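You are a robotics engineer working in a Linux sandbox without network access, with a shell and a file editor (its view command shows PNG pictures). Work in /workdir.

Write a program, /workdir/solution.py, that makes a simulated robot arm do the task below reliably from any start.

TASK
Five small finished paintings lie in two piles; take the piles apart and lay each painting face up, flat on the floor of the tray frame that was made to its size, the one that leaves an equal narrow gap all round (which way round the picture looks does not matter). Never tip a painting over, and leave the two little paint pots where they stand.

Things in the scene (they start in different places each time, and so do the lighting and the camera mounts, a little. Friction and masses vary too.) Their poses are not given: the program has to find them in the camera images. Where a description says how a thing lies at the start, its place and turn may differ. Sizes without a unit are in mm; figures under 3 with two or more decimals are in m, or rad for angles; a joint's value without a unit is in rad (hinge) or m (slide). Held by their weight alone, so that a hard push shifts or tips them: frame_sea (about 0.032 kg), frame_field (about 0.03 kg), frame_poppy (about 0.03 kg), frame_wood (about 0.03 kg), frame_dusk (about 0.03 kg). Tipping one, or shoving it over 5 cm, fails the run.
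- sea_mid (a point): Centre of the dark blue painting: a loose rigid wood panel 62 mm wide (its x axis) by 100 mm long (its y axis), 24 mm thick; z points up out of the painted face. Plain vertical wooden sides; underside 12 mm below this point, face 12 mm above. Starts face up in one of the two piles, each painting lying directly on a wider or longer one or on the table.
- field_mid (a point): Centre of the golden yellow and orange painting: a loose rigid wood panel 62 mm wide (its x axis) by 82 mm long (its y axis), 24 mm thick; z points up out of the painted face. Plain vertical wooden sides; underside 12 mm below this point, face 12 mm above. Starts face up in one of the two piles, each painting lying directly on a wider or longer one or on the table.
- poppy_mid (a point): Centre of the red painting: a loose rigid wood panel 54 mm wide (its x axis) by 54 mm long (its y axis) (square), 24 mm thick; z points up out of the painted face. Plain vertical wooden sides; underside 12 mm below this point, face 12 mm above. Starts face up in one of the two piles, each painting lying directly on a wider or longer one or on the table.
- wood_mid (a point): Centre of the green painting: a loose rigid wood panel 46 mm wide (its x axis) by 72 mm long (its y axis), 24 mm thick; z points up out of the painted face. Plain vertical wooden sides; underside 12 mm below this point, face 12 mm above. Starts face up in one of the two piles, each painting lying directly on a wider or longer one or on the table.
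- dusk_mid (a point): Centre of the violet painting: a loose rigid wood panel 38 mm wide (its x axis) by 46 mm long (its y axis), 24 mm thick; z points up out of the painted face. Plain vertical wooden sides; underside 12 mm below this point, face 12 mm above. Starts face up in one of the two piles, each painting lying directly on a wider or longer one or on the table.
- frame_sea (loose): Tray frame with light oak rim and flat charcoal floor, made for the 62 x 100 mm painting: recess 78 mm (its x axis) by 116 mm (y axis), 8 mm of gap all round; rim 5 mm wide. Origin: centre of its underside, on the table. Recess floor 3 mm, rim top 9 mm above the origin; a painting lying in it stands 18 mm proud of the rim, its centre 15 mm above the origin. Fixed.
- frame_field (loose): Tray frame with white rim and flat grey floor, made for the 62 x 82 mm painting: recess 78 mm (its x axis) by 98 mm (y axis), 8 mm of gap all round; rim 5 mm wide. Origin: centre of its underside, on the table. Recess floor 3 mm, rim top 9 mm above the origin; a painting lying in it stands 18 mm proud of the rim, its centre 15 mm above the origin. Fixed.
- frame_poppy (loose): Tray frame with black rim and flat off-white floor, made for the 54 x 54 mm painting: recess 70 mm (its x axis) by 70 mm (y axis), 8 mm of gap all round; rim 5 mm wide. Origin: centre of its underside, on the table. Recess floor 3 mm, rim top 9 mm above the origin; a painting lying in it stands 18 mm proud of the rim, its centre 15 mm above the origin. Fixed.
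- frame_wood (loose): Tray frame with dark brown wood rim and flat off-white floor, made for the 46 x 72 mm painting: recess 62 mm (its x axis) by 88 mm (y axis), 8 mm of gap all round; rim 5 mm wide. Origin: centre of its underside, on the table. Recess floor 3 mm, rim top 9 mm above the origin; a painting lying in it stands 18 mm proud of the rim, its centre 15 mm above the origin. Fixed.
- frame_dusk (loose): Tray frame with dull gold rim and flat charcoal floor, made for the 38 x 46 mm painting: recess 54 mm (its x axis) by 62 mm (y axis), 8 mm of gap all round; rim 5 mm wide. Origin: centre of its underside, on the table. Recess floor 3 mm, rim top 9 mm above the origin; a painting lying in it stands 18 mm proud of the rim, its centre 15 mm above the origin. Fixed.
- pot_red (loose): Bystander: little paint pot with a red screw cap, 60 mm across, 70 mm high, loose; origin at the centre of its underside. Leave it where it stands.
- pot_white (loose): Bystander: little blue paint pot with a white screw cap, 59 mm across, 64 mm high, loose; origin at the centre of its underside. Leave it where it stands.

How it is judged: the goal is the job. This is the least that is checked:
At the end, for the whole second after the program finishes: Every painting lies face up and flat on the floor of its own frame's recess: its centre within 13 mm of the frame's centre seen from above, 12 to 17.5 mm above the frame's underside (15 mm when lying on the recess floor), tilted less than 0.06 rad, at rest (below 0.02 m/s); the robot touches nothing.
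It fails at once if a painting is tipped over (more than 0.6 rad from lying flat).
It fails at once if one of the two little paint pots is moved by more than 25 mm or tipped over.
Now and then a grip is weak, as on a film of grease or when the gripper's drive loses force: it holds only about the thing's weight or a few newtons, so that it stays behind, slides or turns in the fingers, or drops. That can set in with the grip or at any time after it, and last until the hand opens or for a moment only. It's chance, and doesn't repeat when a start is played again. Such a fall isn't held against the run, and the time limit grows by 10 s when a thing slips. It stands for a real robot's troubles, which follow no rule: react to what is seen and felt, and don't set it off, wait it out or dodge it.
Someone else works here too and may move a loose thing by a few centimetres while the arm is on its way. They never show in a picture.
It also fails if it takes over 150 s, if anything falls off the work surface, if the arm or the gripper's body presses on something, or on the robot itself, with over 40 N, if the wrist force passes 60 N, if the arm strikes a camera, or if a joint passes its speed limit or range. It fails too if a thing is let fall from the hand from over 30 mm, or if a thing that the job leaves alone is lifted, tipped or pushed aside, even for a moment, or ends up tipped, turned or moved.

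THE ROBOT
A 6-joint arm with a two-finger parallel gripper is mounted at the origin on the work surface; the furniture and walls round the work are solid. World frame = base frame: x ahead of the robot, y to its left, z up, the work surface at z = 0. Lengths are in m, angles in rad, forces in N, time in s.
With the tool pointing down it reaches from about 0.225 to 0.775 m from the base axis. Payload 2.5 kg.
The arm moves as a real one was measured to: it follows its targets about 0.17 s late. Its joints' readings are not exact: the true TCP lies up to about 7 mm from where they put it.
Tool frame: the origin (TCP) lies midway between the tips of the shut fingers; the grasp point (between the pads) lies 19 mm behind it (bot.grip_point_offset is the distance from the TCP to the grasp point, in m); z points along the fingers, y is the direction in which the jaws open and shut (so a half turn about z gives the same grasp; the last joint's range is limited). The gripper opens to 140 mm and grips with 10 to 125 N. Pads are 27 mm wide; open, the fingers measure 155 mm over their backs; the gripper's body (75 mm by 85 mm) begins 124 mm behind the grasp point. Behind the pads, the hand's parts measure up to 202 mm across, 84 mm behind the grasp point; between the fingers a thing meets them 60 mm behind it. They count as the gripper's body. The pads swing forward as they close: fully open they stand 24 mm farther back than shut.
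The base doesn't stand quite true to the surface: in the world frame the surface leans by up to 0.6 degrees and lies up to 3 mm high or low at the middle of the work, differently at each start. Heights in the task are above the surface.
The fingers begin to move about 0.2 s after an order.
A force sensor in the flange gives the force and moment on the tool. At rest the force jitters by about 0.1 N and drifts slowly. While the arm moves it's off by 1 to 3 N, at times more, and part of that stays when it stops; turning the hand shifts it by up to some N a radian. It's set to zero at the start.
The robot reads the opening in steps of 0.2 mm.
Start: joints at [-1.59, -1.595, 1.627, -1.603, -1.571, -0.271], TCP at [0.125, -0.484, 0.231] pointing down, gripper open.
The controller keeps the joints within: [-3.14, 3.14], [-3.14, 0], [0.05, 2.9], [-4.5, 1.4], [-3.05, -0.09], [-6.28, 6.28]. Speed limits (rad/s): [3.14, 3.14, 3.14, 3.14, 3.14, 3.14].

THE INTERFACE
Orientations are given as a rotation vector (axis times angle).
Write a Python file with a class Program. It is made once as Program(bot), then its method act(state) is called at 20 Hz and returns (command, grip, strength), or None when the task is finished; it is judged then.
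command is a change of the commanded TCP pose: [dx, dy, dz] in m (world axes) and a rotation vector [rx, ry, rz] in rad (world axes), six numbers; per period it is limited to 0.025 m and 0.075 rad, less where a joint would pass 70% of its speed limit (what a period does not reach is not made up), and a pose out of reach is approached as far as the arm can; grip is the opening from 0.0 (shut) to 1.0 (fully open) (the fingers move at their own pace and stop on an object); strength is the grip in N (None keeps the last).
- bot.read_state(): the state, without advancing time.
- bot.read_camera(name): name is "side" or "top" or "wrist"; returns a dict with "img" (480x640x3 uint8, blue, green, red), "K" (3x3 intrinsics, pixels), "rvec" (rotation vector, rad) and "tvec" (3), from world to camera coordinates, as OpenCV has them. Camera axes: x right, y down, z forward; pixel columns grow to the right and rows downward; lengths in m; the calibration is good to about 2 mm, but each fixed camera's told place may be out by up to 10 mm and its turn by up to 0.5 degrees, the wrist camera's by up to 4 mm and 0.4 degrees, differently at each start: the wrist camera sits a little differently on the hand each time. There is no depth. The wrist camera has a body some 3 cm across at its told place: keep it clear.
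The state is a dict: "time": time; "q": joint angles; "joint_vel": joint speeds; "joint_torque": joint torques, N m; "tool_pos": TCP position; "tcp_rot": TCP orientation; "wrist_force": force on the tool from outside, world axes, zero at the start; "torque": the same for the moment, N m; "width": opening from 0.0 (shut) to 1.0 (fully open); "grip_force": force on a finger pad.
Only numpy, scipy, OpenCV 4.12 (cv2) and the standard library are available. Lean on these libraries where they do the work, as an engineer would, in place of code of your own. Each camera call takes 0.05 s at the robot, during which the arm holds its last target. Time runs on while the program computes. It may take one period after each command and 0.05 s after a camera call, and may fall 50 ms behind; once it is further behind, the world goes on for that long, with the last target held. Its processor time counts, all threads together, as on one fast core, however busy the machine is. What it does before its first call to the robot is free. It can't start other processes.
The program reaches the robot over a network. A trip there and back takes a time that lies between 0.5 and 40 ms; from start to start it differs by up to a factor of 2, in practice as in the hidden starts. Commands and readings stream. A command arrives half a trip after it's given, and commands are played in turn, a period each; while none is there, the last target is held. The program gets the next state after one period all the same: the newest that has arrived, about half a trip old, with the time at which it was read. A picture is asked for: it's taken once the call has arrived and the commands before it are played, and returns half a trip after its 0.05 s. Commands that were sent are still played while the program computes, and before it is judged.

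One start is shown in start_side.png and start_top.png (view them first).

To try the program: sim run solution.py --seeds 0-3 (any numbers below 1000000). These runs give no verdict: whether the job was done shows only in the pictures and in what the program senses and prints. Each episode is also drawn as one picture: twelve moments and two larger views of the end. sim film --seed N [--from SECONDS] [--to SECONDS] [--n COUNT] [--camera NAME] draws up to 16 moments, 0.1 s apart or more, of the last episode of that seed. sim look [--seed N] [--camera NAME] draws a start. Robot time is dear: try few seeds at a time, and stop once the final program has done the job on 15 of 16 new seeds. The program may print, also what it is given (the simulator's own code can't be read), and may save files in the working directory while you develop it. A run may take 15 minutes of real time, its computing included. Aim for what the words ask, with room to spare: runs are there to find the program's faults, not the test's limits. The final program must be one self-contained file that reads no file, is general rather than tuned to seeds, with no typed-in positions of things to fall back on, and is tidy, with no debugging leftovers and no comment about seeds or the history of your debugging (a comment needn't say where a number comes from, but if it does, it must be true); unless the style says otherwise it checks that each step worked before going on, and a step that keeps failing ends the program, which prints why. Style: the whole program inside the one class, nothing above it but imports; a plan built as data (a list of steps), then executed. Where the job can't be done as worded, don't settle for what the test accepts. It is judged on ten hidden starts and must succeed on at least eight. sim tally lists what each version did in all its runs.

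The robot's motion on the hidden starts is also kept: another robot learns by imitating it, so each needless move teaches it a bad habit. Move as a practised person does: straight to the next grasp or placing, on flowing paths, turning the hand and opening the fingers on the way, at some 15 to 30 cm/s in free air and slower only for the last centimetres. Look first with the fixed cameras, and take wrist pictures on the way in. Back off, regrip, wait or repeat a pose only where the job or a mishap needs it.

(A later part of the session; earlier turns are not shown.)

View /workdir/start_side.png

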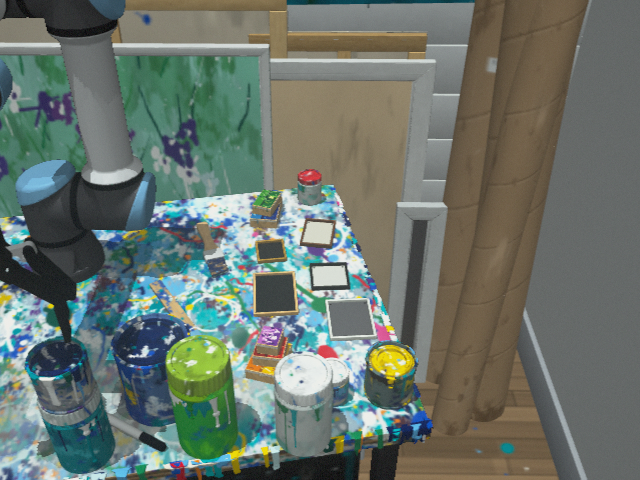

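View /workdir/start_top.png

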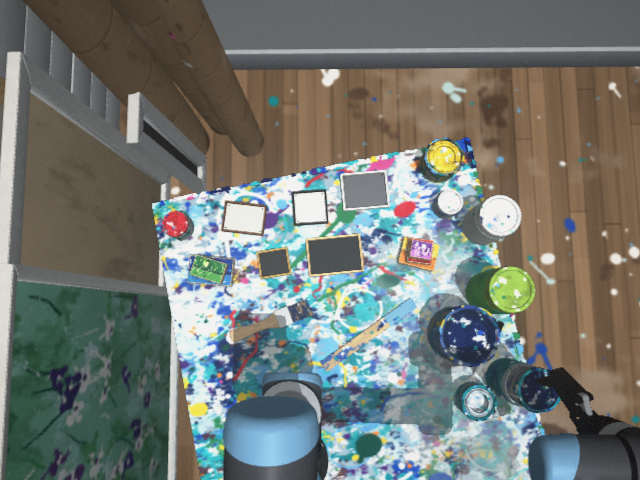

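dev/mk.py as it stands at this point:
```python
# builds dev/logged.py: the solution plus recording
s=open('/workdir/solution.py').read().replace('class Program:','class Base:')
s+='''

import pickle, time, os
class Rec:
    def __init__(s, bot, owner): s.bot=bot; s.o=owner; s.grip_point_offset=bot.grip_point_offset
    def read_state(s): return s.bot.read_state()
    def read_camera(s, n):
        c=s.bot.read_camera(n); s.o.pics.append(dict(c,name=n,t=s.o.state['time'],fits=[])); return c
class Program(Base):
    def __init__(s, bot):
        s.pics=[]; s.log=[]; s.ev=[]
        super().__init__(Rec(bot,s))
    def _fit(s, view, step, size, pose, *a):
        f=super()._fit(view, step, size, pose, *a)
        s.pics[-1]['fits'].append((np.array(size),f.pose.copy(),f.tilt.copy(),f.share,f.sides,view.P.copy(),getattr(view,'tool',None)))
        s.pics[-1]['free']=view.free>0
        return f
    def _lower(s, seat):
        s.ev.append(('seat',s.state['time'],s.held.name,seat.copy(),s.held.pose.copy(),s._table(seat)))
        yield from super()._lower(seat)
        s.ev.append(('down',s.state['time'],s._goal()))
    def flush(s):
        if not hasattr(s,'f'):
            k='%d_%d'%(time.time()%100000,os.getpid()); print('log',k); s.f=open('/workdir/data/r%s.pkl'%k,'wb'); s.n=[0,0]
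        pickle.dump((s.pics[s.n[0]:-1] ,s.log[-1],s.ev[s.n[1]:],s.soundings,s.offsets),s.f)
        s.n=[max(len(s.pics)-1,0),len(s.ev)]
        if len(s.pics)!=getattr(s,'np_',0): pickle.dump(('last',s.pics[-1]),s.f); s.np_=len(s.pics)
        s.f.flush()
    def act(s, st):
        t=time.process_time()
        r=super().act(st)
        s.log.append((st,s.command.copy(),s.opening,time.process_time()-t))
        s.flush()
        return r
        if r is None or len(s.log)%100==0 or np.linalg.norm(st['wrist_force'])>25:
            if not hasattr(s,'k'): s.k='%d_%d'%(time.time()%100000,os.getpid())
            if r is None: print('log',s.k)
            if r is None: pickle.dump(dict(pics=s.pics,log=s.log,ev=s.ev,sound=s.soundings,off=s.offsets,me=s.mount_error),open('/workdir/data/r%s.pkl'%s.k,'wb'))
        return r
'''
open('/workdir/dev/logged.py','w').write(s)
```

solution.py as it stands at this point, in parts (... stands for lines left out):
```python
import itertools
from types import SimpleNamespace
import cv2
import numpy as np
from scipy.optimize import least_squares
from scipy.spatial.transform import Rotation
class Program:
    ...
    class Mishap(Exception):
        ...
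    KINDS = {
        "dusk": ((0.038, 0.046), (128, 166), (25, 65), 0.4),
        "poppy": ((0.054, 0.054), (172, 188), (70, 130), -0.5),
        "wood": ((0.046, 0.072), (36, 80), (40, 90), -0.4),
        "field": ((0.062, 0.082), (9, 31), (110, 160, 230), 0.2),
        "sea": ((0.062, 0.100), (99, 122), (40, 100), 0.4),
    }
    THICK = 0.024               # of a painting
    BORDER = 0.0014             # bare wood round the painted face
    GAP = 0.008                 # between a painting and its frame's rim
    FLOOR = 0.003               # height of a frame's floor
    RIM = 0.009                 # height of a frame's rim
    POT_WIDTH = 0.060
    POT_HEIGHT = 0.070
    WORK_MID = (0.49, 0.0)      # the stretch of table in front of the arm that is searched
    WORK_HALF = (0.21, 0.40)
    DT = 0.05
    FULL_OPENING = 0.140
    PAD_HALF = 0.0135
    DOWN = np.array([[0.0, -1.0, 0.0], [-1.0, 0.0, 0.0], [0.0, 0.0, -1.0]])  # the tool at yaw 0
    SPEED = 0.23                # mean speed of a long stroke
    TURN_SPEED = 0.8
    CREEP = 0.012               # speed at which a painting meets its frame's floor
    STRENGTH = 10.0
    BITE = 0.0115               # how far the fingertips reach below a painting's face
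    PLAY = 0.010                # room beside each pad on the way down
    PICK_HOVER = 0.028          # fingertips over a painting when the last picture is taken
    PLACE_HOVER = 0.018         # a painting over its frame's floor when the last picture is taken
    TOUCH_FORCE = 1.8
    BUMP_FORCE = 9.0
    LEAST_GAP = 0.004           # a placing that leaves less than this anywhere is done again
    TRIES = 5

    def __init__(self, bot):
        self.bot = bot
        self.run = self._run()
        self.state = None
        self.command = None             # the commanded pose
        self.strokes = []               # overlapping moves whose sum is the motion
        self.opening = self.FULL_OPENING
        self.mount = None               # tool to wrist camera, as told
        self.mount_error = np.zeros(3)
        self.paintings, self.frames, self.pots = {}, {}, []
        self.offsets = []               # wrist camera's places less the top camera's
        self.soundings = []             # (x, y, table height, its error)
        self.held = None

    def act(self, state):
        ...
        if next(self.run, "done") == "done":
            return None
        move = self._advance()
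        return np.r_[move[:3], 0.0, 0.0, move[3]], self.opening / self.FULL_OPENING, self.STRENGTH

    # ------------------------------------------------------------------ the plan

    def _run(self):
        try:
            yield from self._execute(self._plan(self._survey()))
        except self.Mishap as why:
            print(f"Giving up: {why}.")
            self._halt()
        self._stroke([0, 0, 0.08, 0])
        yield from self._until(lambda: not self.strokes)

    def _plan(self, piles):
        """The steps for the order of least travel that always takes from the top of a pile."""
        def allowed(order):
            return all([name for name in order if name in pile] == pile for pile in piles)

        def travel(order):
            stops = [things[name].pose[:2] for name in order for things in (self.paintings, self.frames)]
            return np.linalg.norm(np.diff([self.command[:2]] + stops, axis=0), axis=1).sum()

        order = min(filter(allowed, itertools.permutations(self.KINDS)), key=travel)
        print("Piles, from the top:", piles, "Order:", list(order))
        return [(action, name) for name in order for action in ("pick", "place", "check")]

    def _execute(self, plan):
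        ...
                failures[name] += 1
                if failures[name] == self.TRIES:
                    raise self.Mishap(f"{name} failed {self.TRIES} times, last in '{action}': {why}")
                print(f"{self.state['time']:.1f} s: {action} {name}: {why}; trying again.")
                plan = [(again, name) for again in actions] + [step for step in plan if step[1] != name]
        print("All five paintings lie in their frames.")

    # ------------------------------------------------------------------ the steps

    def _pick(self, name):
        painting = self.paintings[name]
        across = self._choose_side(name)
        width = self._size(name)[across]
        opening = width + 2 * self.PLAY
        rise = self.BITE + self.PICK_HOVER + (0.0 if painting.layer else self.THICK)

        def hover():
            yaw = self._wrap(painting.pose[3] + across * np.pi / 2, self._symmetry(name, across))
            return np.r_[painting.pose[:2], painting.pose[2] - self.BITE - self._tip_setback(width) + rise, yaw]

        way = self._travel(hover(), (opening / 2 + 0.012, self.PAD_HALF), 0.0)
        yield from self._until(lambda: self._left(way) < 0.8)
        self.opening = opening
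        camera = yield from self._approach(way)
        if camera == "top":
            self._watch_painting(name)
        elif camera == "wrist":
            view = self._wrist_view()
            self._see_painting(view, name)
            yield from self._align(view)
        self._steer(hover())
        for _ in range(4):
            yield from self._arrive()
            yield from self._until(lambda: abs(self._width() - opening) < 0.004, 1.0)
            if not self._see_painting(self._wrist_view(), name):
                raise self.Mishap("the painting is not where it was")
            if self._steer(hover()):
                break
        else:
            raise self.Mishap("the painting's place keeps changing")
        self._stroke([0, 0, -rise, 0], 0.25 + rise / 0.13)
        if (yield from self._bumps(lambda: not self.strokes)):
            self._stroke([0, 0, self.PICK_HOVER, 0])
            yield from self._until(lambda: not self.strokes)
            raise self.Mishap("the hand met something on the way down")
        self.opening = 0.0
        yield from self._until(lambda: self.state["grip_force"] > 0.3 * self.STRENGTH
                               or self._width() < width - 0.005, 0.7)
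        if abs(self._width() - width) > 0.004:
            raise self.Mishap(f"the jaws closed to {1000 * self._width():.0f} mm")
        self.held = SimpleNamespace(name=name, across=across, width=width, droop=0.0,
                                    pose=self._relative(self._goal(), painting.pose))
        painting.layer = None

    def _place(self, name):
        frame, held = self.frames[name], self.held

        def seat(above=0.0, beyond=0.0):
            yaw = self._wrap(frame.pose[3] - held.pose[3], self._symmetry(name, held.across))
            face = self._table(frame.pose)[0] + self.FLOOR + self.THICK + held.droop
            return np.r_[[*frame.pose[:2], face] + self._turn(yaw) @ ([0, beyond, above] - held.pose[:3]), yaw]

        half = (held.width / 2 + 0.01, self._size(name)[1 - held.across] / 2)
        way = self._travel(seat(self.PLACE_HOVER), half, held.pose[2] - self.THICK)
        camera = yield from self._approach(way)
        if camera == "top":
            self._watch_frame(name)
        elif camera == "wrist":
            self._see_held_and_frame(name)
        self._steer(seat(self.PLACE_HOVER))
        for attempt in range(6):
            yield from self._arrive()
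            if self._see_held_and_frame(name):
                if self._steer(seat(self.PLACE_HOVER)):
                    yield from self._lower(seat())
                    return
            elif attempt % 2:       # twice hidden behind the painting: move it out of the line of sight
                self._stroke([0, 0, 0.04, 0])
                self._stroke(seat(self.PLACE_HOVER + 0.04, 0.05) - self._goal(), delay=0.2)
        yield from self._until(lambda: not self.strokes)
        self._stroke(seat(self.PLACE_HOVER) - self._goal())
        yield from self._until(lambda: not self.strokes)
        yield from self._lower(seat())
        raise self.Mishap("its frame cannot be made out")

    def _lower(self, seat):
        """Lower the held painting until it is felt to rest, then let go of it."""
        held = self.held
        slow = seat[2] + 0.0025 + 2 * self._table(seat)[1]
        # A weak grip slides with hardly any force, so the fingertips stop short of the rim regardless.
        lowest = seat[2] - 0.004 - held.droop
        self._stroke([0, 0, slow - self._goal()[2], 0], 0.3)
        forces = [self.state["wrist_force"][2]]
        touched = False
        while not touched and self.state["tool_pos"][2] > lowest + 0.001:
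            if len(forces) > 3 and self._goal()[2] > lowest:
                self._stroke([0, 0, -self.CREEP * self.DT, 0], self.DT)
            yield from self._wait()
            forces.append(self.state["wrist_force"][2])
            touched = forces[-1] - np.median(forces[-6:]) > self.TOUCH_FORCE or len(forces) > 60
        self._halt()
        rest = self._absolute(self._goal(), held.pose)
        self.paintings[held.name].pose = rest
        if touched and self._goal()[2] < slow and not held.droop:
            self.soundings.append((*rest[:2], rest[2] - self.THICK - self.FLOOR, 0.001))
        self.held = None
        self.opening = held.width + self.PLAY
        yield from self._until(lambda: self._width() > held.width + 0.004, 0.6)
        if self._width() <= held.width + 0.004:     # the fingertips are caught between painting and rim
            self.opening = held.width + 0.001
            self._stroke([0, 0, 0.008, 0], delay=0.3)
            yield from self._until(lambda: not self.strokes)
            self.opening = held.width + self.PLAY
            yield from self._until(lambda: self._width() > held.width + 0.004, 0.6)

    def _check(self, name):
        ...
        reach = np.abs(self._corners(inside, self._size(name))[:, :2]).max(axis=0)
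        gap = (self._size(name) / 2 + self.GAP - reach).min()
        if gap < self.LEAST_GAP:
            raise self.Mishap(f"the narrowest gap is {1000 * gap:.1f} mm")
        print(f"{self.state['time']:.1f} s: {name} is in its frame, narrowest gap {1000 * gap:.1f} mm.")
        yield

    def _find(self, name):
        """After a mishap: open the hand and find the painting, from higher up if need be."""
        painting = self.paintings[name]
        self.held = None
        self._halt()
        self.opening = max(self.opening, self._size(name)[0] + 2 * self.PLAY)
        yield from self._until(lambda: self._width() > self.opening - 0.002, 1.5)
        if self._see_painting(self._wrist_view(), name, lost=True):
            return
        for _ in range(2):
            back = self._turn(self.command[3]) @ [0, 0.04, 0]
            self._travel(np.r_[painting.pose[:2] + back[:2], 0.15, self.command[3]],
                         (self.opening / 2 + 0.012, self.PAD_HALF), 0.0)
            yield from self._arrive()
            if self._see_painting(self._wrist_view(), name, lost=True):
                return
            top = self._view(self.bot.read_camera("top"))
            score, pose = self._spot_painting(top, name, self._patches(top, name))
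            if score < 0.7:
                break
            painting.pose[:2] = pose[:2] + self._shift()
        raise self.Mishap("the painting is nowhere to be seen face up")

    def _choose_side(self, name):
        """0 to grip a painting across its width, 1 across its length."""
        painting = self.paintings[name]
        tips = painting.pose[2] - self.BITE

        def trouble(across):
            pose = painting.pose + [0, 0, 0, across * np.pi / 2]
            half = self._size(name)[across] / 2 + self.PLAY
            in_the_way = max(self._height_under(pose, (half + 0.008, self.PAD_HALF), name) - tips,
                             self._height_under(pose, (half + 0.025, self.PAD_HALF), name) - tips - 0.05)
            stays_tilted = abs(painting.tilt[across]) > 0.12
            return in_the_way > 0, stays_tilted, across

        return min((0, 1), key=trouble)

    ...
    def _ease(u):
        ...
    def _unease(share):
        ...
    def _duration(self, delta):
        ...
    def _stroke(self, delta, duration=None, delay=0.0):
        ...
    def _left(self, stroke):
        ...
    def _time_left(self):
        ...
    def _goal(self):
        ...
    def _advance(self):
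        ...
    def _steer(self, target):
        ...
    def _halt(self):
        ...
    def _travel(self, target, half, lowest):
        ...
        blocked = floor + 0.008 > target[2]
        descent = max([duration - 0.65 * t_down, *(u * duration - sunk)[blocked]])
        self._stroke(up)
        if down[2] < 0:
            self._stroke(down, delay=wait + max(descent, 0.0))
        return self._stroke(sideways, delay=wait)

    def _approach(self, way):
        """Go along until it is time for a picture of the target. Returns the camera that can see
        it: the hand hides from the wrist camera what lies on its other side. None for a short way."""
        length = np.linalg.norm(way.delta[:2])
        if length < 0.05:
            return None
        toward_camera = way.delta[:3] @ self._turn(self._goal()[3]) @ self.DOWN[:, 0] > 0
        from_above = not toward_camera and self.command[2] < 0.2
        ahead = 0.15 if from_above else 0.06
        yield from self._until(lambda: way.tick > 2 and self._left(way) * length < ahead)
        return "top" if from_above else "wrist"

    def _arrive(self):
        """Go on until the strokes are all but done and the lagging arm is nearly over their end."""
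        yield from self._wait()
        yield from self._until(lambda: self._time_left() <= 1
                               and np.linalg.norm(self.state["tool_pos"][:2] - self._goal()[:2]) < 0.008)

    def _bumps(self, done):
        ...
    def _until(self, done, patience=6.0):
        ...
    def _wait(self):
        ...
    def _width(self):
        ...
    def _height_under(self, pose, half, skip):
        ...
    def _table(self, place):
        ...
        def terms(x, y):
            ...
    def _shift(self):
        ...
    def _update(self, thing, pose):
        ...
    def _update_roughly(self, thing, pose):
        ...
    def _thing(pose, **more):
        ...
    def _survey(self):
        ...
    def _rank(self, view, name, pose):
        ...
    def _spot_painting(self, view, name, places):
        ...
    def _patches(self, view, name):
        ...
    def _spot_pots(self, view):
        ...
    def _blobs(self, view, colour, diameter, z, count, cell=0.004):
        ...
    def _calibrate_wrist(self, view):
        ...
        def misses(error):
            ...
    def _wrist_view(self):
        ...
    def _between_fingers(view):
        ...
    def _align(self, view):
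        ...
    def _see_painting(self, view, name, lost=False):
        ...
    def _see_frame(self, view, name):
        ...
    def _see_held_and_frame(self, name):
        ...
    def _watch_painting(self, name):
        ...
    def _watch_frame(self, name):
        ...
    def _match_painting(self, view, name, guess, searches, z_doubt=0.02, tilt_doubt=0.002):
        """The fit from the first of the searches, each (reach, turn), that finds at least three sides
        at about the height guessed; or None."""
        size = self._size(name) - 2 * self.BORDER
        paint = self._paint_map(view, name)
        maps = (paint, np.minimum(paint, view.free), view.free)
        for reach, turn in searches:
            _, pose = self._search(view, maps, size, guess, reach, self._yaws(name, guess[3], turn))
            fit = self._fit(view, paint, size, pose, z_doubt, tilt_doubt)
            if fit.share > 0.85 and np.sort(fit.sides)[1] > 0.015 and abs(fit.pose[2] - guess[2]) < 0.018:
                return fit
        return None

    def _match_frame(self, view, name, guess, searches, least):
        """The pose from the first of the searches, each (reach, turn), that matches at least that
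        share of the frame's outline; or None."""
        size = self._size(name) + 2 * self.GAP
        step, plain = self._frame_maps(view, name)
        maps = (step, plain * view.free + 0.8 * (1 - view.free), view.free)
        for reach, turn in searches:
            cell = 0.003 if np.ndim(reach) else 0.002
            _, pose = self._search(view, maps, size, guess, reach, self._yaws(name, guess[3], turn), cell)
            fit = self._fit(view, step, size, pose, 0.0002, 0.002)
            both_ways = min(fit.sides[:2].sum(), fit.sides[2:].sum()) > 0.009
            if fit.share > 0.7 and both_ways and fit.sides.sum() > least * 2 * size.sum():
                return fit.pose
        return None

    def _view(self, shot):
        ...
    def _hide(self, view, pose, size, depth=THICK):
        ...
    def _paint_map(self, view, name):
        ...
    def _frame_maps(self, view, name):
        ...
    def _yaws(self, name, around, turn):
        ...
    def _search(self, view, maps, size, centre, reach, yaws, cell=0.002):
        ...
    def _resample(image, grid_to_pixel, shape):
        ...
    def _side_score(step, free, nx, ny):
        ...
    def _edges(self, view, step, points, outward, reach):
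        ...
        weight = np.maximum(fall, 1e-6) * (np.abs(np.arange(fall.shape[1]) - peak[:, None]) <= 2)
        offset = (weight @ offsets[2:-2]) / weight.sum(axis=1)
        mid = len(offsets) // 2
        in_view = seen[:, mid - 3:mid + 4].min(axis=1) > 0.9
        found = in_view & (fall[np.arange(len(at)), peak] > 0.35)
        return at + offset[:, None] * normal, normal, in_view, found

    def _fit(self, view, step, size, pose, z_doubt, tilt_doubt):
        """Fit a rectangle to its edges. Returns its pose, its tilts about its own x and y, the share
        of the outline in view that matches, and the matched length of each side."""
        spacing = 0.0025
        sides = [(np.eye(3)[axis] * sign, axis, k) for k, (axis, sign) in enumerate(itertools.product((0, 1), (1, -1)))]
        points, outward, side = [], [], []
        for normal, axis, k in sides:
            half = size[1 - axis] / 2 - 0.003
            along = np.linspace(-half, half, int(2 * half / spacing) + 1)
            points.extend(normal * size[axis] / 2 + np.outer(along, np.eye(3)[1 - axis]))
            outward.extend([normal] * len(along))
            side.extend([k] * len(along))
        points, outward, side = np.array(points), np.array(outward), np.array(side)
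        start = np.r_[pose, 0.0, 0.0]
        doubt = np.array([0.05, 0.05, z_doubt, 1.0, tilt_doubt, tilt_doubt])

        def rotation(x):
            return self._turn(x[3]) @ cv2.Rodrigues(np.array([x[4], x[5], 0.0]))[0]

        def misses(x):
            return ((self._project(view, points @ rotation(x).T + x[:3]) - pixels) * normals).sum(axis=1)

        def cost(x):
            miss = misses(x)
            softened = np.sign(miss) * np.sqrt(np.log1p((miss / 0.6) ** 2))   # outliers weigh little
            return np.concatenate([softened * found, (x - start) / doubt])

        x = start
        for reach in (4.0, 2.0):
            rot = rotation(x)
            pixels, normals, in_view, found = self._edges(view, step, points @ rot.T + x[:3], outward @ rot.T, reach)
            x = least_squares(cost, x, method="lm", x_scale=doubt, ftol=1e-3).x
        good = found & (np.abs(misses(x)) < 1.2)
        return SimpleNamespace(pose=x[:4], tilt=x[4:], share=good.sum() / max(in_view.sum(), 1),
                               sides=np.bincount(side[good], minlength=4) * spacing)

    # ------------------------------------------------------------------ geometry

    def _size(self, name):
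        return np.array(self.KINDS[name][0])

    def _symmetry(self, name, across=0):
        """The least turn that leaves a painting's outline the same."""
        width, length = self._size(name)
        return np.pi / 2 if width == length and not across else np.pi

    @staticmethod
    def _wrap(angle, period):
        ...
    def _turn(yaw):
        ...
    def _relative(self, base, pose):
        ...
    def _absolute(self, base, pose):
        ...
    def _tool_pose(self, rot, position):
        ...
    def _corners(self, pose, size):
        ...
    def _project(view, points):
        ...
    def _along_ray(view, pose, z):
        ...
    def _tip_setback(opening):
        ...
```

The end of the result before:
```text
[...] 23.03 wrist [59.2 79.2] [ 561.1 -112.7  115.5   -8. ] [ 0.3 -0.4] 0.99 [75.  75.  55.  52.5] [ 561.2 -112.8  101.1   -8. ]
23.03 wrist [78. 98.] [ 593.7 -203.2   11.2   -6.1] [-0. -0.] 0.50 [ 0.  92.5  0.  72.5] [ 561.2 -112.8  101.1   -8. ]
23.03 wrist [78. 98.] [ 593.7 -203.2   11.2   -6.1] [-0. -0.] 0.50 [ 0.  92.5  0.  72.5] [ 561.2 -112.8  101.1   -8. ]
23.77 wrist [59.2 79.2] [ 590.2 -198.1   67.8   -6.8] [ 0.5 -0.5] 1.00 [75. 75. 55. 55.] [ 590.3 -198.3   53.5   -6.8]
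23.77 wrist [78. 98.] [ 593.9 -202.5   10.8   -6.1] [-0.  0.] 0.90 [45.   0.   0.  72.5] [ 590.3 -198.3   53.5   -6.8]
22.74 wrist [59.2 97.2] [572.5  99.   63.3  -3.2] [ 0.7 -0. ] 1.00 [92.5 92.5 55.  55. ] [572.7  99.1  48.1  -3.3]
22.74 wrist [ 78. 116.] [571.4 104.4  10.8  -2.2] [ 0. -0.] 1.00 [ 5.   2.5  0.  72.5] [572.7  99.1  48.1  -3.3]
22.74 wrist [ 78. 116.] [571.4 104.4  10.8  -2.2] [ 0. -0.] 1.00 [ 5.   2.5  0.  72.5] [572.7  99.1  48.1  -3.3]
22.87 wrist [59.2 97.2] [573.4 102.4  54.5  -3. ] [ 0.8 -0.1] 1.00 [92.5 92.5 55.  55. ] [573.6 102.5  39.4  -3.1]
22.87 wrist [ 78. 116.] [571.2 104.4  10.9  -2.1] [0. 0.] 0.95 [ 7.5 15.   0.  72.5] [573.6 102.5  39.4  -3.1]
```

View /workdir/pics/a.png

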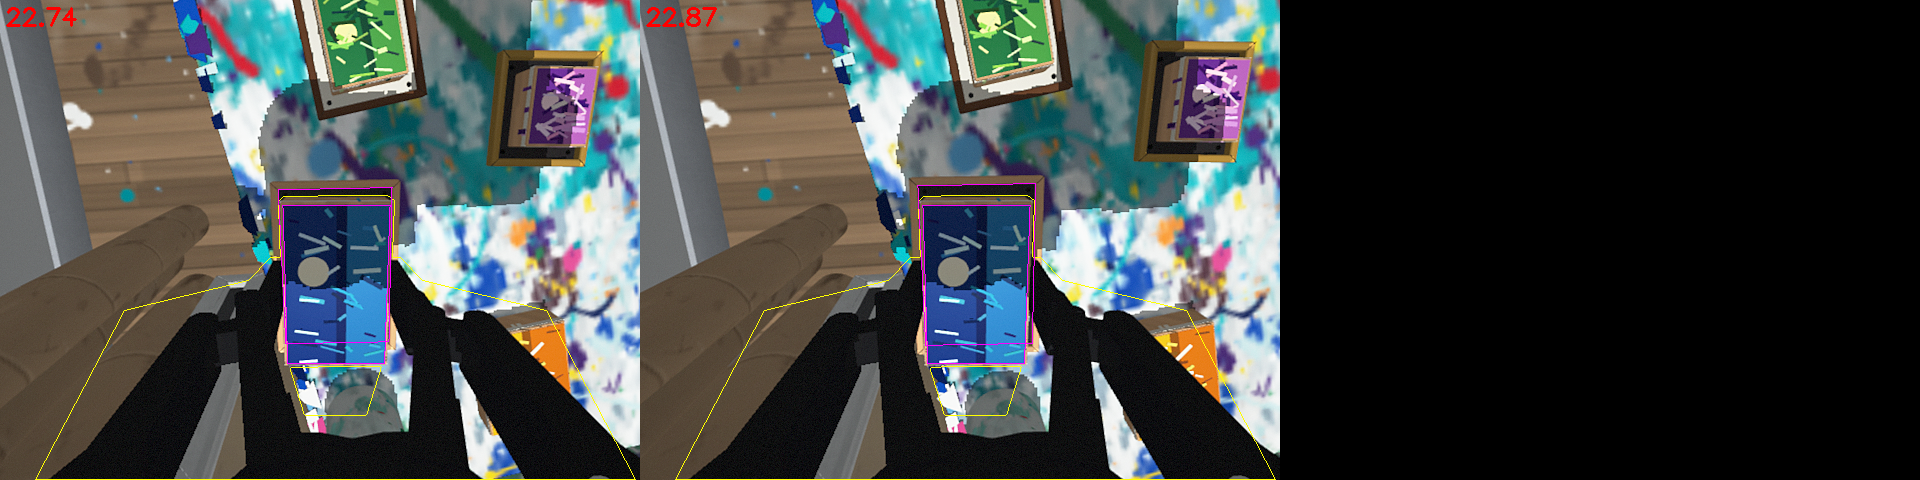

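```bash
cd /workdir; python3 - <<'E'
s=open('solution.py').read()
def rep(a,b):
    global s
    assert s.count(a)==1,(s.count(a),a); s=s.replace(a,b)
def block(a,b,new):
    global s
    i=s.index(a); j=s.index(b,i); s=s[:i]+new+s[j:]
rep("TOUCH_FORCE = 1.8","TOUCH_FORCE = 1.6")
rep("        self.held = None\n\n    def act","        self.held = None\n        self.plan = []                  # the steps still to do, each (action, painting)\n\n    def act")
block("    def _run(","    def _plan(",'''    def _run(self):
        try:
            self.plan = self._plan(self._survey())
            yield from self._execute()
            print("All five paintings lie in their frames.")
        except self.Mishap as why:
            print(f"Giving up: {why}.")
            self._halt()

''')
block("        return [(action, name) for name in order","    # ------------------------------------------------------------------ the steps",'''        steps = [(action, name) for name in order for action in ("pick", "place", "check")]
        return steps + [("withdraw", None)] + [("review", name) for name in order[:-1]]

    def _execute(self):
        actions = {"find": self._find, "pick": self._pick, "place": self._place, "check": self._check,
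                   "withdraw": self._withdraw, "review": self._review}
        failures = dict.fromkeys(self.KINDS, 0)
        while self.plan:
            action, name = self.plan.pop(0)
            try:
                yield from actions[action](name)
            except self.Mishap as why:
                failures[name] += 1
                if failures[name] == self.TRIES:
                    raise self.Mishap(f"{name} failed {self.TRIES} times, last in '{action}': {why}")
                print(f"{self.state['time']:.1f} s: {action} {name}: {why}; trying again.")
                redo = [(again, name) for again in ("find", "pick", "place", "check")]
                if ("withdraw", None) not in self.plan:
                    redo.append(("withdraw", None))
                self.plan = redo + [step for step in self.plan if step not in redo]

''')
rep('''        across = self._choose_side(name)
''','''        if painting.rough and painting.layer:
            painting.pose[2] = self._table(painting.pose)[0] + painting.layer * self.THICK
        across = self._choose_side(name)
''')
rep("yaw = self._wrap(painting.pose[3] + across * np.pi / 2, self._symmetry(name, across))","yaw = self._hand_yaw(painting.pose[3] + across * np.pi / 2, np.pi)")
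rep("yaw = self._wrap(frame.pose[3] - held.pose[3], self._symmetry(name, held.across))","yaw = self._hand_yaw(frame.pose[3] - held.pose[3], self._symmetry(name))")
rep('''    def _symmetry(self, name, across=0):''','''    def _symmetry(self, name):''')
rep("if width == length and not across else","if width == length else")
rep('''        camera = yield from self._approach(way)
        if camera == "top":
            self._watch_painting(name)
        elif camera == "wrist":
            view = self._wrist_view()
            self._see_painting(view, name)
            yield from self._align(view)
        self._steer(hover())
''','''        if (yield from self._comes_into_view(way)):
            view = self._wrist_view()
            self._see_painting(view, name)
            yield from self._align(view)
            self._steer(hover())
''')
rep('''        camera = yield from self._approach(way)
        if camera == "top":
            self._watch_frame(name)
        elif camera == "wrist":
            self._see_held_and_frame(name)
        self._steer(seat(self.PLACE_HOVER))
''','''        if (yield from self._comes_into_view(way)):
            self._see_held_and_frame(name)
            self._steer(seat(self.PLACE_HOVER))
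''')
rep('''        self.opening = 0.0
''','''        self.opening = 0.0
        yield
        self._watch_frame(name)         # while the fingers close
''')
block("    def _approach(","    def _arrive(",'''    def _comes_into_view(self, way):
        """Go along until it is time for a first wrist picture of the target. False if there is no
        such time: the way is short, or low and away from the camera, so the hand hides the target."""
        length = np.linalg.norm(way.delta[:2])
        toward_camera = way.delta[:3] @ self._turn(self._goal()[3]) @ self.DOWN[:, 0] > 0
        if length < 0.07 or not (toward_camera or self.command[2] > 0.2):
            return False
        yield from self._until(lambda: self._left(way) * length < 0.05)
        return True

''')
rep('''            touched = forces[-1] - np.median(forces[-6:]) > self.TOUCH_FORCE or len(forces) > 60
''','''            still = self.state["tool_pos"][2] < slow + 0.003        # the sensor is unsteady in motion
            touched = forces[-1] - np.median(forces) > self.TOUCH_FORCE * (1 if still else 3)
''')
rep('''        while not touched and self.state["tool_pos"][2] > lowest + 0.001:''','''        while not touched and self.state["tool_pos"][2] > lowest + 0.001 and len(forces) < 80:''')
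block('''        self.held = None
        self.opening = held.width + self.PLAY''',"    def _find(",'''        yield from self._let_go()

    def _let_go(self):
        name, width = self.held.name, self.held.width
        self.held = None
        self.opening = width + self.PLAY
        yield
        upcoming = [other for action, other in self.plan if action == "pick" and other != name]
        if upcoming:
            self._watch_painting(upcoming[0])       # while the fingers open
        yield from self._until(lambda: self._width() > width + 0.004, 0.5)
        if self._width() <= width + 0.004:          # the fingertips are caught between painting and rim
            self.opening = width + 0.001
            self._stroke([0, 0, 0.008, 0], delay=0.3)
            yield from self._until(lambda: not self.strokes)
            self.opening = width + self.PLAY
            yield from self._until(lambda: self._width() > width + 0.004, 0.6)
        if self._width() <= width + 0.004:
            raise self.Mishap("the fingers do not open")

    def _check(self, name):
        """See that the painting just let go of lies in the middle of its frame."""
        view = self._wrist_view()
        painting = self.paintings[name]
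        if not self._see_painting(self._between_fingers(view), name):
            raise self.Mishap("the painting is not to be seen")
        self._hide(view, painting.pose, self._size(name))
        self._see_frame(view, name)
        gap = self._narrowest_gap(name, painting.pose, self.frames[name].pose)
        if gap < self.LEAST_GAP:
            raise self.Mishap(f"the narrowest gap is {1000 * gap:.1f} mm")
        print(f"{self.state['time']:.1f} s: {name} is in its frame, narrowest gap {1000 * gap:.1f} mm.")
        yield

    def _withdraw(self, _):
        self._stroke([0, 0, 0.08, 0])
        yield from self._until(lambda: not self.strokes)
        self.last_picture = self.bot.read_camera("top")

    def _review(self, name):
        """See that a painting laid earlier has stayed in its frame, unless the arm hides it."""
        view, painting = self._view(self.last_picture), self.paintings[name]
        shift = np.r_[self._shift(), 0, 0]
        fit = self._match_painting(view, name, painting.pose - shift, [(0.008, 0.0), (0.05, 0.6)], z_doubt=0.0002)
        if fit is not None:
            self._hide(view, fit.pose, self._size(name))
            frame = self._match_frame(view, name, self.frames[name].pose - shift, [(0.008, 0.0), (0.05, 0.6)], 0.4)
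            if frame is not None and self._narrowest_gap(name, fit.pose, frame) < self.LEAST_GAP / 2:
                self._update_roughly(painting, fit.pose)
                self._update_roughly(self.frames[name], frame)
                raise self.Mishap("the painting has been shifted in its frame")
        yield

''')
rep("        self.held = None\n        self.plan = []","        self.held = None\n        self.last_picture = None\n        self.plan = []")
rep('''    def _choose_side(''','''    def _narrowest_gap(self, name, painting, frame):
        corners = self._corners(self._relative(frame, painting), self._size(name))
        return (self._size(name) / 2 + self.GAP - np.abs(corners[:, :2]).max(axis=0)).min()

    def _hand_yaw(self, yaw, period):
        """Of the equal turns of the hand, the one near yaw 0; in a close call, near its present one."""
        about = self._goal()[3] / 4
        return about + self._wrap(yaw - about, period)

    def _choose_side(''')
rep("fit.sides[2:].sum()) > 0.009","fit.sides[2:].sum()) > 0.004")
rep("def _fit(self, view, step, size, pose, z_doubt, tilt_doubt):","def _fit(self, view, step, size, pose, z_doubt, tilt_doubt, tolerance):")
rep("np.abs(misses(x)) < 1.2)\n        return Simple","np.abs(misses(x)) < tolerance)\n        return Simple")
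rep("self._fit(view, paint, size, pose, z_doubt, tilt_doubt)","self._fit(view, paint, size, pose, z_doubt, tilt_doubt, 1.2)")
rep("self._fit(view, step, size, pose, 0.0002, 0.002)","self._fit(view, step, size, pose, 0.0002, 0.002, 1.8)")
open('solution.py','w').write(s)
E
cat >> dev/mk.py <<'E'
# staged mishaps
st=s.replace('class Program(Base)','class Logged(Base)')+'''

class Program(Logged):
    """first placing of each painting goes wrong in a different way"""
    def __init__(s,bot):
        super().__init__(bot); s.done=[]
    def _place(s,name):
        if name in s.done:
            yield from super()._place(name); return
        k=len(s.done); s.done.append(name); held=s.held; f=s.frames[name]
        MODE=MODES[k]; print('stage',name,MODE)
        if MODE=='none':
            yield from super()._place(name); return
        if MODE=='behind':
            s.opening=held.width+0.002
            for i in range(5): yield
            g=super()._place(name)
            for i in range(5): yield next(g)
            s.opening=0
            yield from g; return
        off={'rimx':(0.020,0.0),'rimy':(0.0,-0.030),'corner':(-0.025,0.025),'table':(-0.075,0.0),'on':(0.0,0.0)}[MODE]
        base=f.pose if MODE!='on' else s.paintings[s.done[0]].pose+[0.012,0.025,0,0]
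        if MODE=='table': base=s.command+[0.075-0.03,-np.sign(s.command[1])*0.09,0,0]
        z=s._table(base)[0]+(0.032 if MODE=='on' else 0.022)+s.THICK-held.pose[2]
        s._travel(np.r_[base[:2]+off,z,base[3]+0.3],(0.04,0.05),held.pose[2]-s.THICK)
        yield from s._until(lambda: not s.strokes)
        s.opening=held.width+0.004
        for i in range(7): yield
        s.opening=0
        s._stroke([0,0.02,0.02,0])
        yield from s._until(lambda: False,2)
'''
import sys
if len(sys.argv)>1: open('/workdir/dev/staged.py','w').write(st+'\nMODES=%r\n'%sys.argv[1].split(','))
E
python3 dev/mk.py behind,rimx,on,rimy,corner; sim run dev/staged.py --seeds 5-6
```

```text
seed 5: stopped at 34.58 s: the program stopped with an error, or used up its computing time (34.58 s, 2.02 s of it while the program computed)
  peaks (forces smoothed over 0.04 s; joint_speed as a share of its limit): {'wrist_N': 17.86, 'joint_speed': 0.35}
  printed:
    Traceback (most recent call last):
      File "/workdir/dev/staged.py", line 926, in act
        s.flush()
        ~~~~~~~^^
      File "/workdir/dev/staged.py", line 920, in flush
        if len(s.pics)!=getattr(s,'np_',0): pickle.dump(('last',s.pics[-1]),s.f); s.np_=len(s.pics)
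                                            ~~~~~~~~~~~^^^^^^^^^^^^^^^^^^^^^^^^^
    OSError: [Errno 27] File too large
    Piles, from the top: [['dusk', 'poppy', 'field'], ['wood', 'sea']] Order: ['dusk', 'wood', 'sea', 'poppy', 'field']
    log 23447_1980
    stage dusk behind
    4.9 s: place dusk: the painting slipped out of the fingers; trying again.
    10.4 s: dusk is in its frame, narrowest gap 7.0 mm.
    stage wood rimx
    15.3 s: place wood: the painting slipped out of the fingers; trying again.
    19.4 s: wood is in its frame, narrowest gap 6.5 mm.
    stage sea on
    26.0 s: check sea: the painting is not to be seen; trying again.
seed 6: stopped at 33.30 s: the program stopped with an error, or used up its computing time (33.3 s, 2.8 s of it while the program computed)
  peaks (forces smoothed over 0.04 s; joint_speed as a share of its limit): {'wrist_N': 15.99, 'joint_speed': 0.36}
  printed:
    Traceback (most recent call last):
      File "/workdir/dev/staged.py", line 926, in act
        s.flush()
        ~~~~~~~^^
      File "/workdir/dev/staged.py", line 918, in flush
        pickle.dump((s.pics[s.n[0]:-1] ,s.log[-1],s.ev[s.n[1]:],s.soundings,s.offsets),s.f)
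        ~~~~~~~~~~~^^^^^^^^^^^^^^^^^^^^^^^^^^^^^^^^^^^^^^^^^^^^^^^^^^^^^^^^^^^^^^^^^^^^^^^^
    OSError: [Errno 27] File too large
    Piles, from the top: [['dusk', 'wood', 'field'], ['poppy', 'sea']] Order: ['dusk', 'poppy', 'wood', 'field', 'sea']
    log 23447_1979
    stage dusk behind
    4.7 s: place dusk: the painting slipped out of the fingers; trying again.
    10.4 s: dusk is in its frame, narrowest gap 7.7 mm.
    stage poppy rimx
    15.9 s: place poppy: the painting slipped out of the fingers; trying again.
    20.3 s: poppy is in its frame, narrowest gap 7.5 mm.
    stage wood on
    27.3 s: check wood: the painting is not to be seen; trying again.
    30.2 s: find wood: the painting is nowhere to be seen face up; trying again.
    31.4 s: find wood: the painting is nowhere to be seen face up; trying again.
    32.7 s: find wood: the painting is nowhere to be seen face up; trying again.
seed 5 drawn, picture: /workdir/pics/film_26_5.png
seed 6 drawn, picture: /workdir/pics/film_26_6.png
2 run
```

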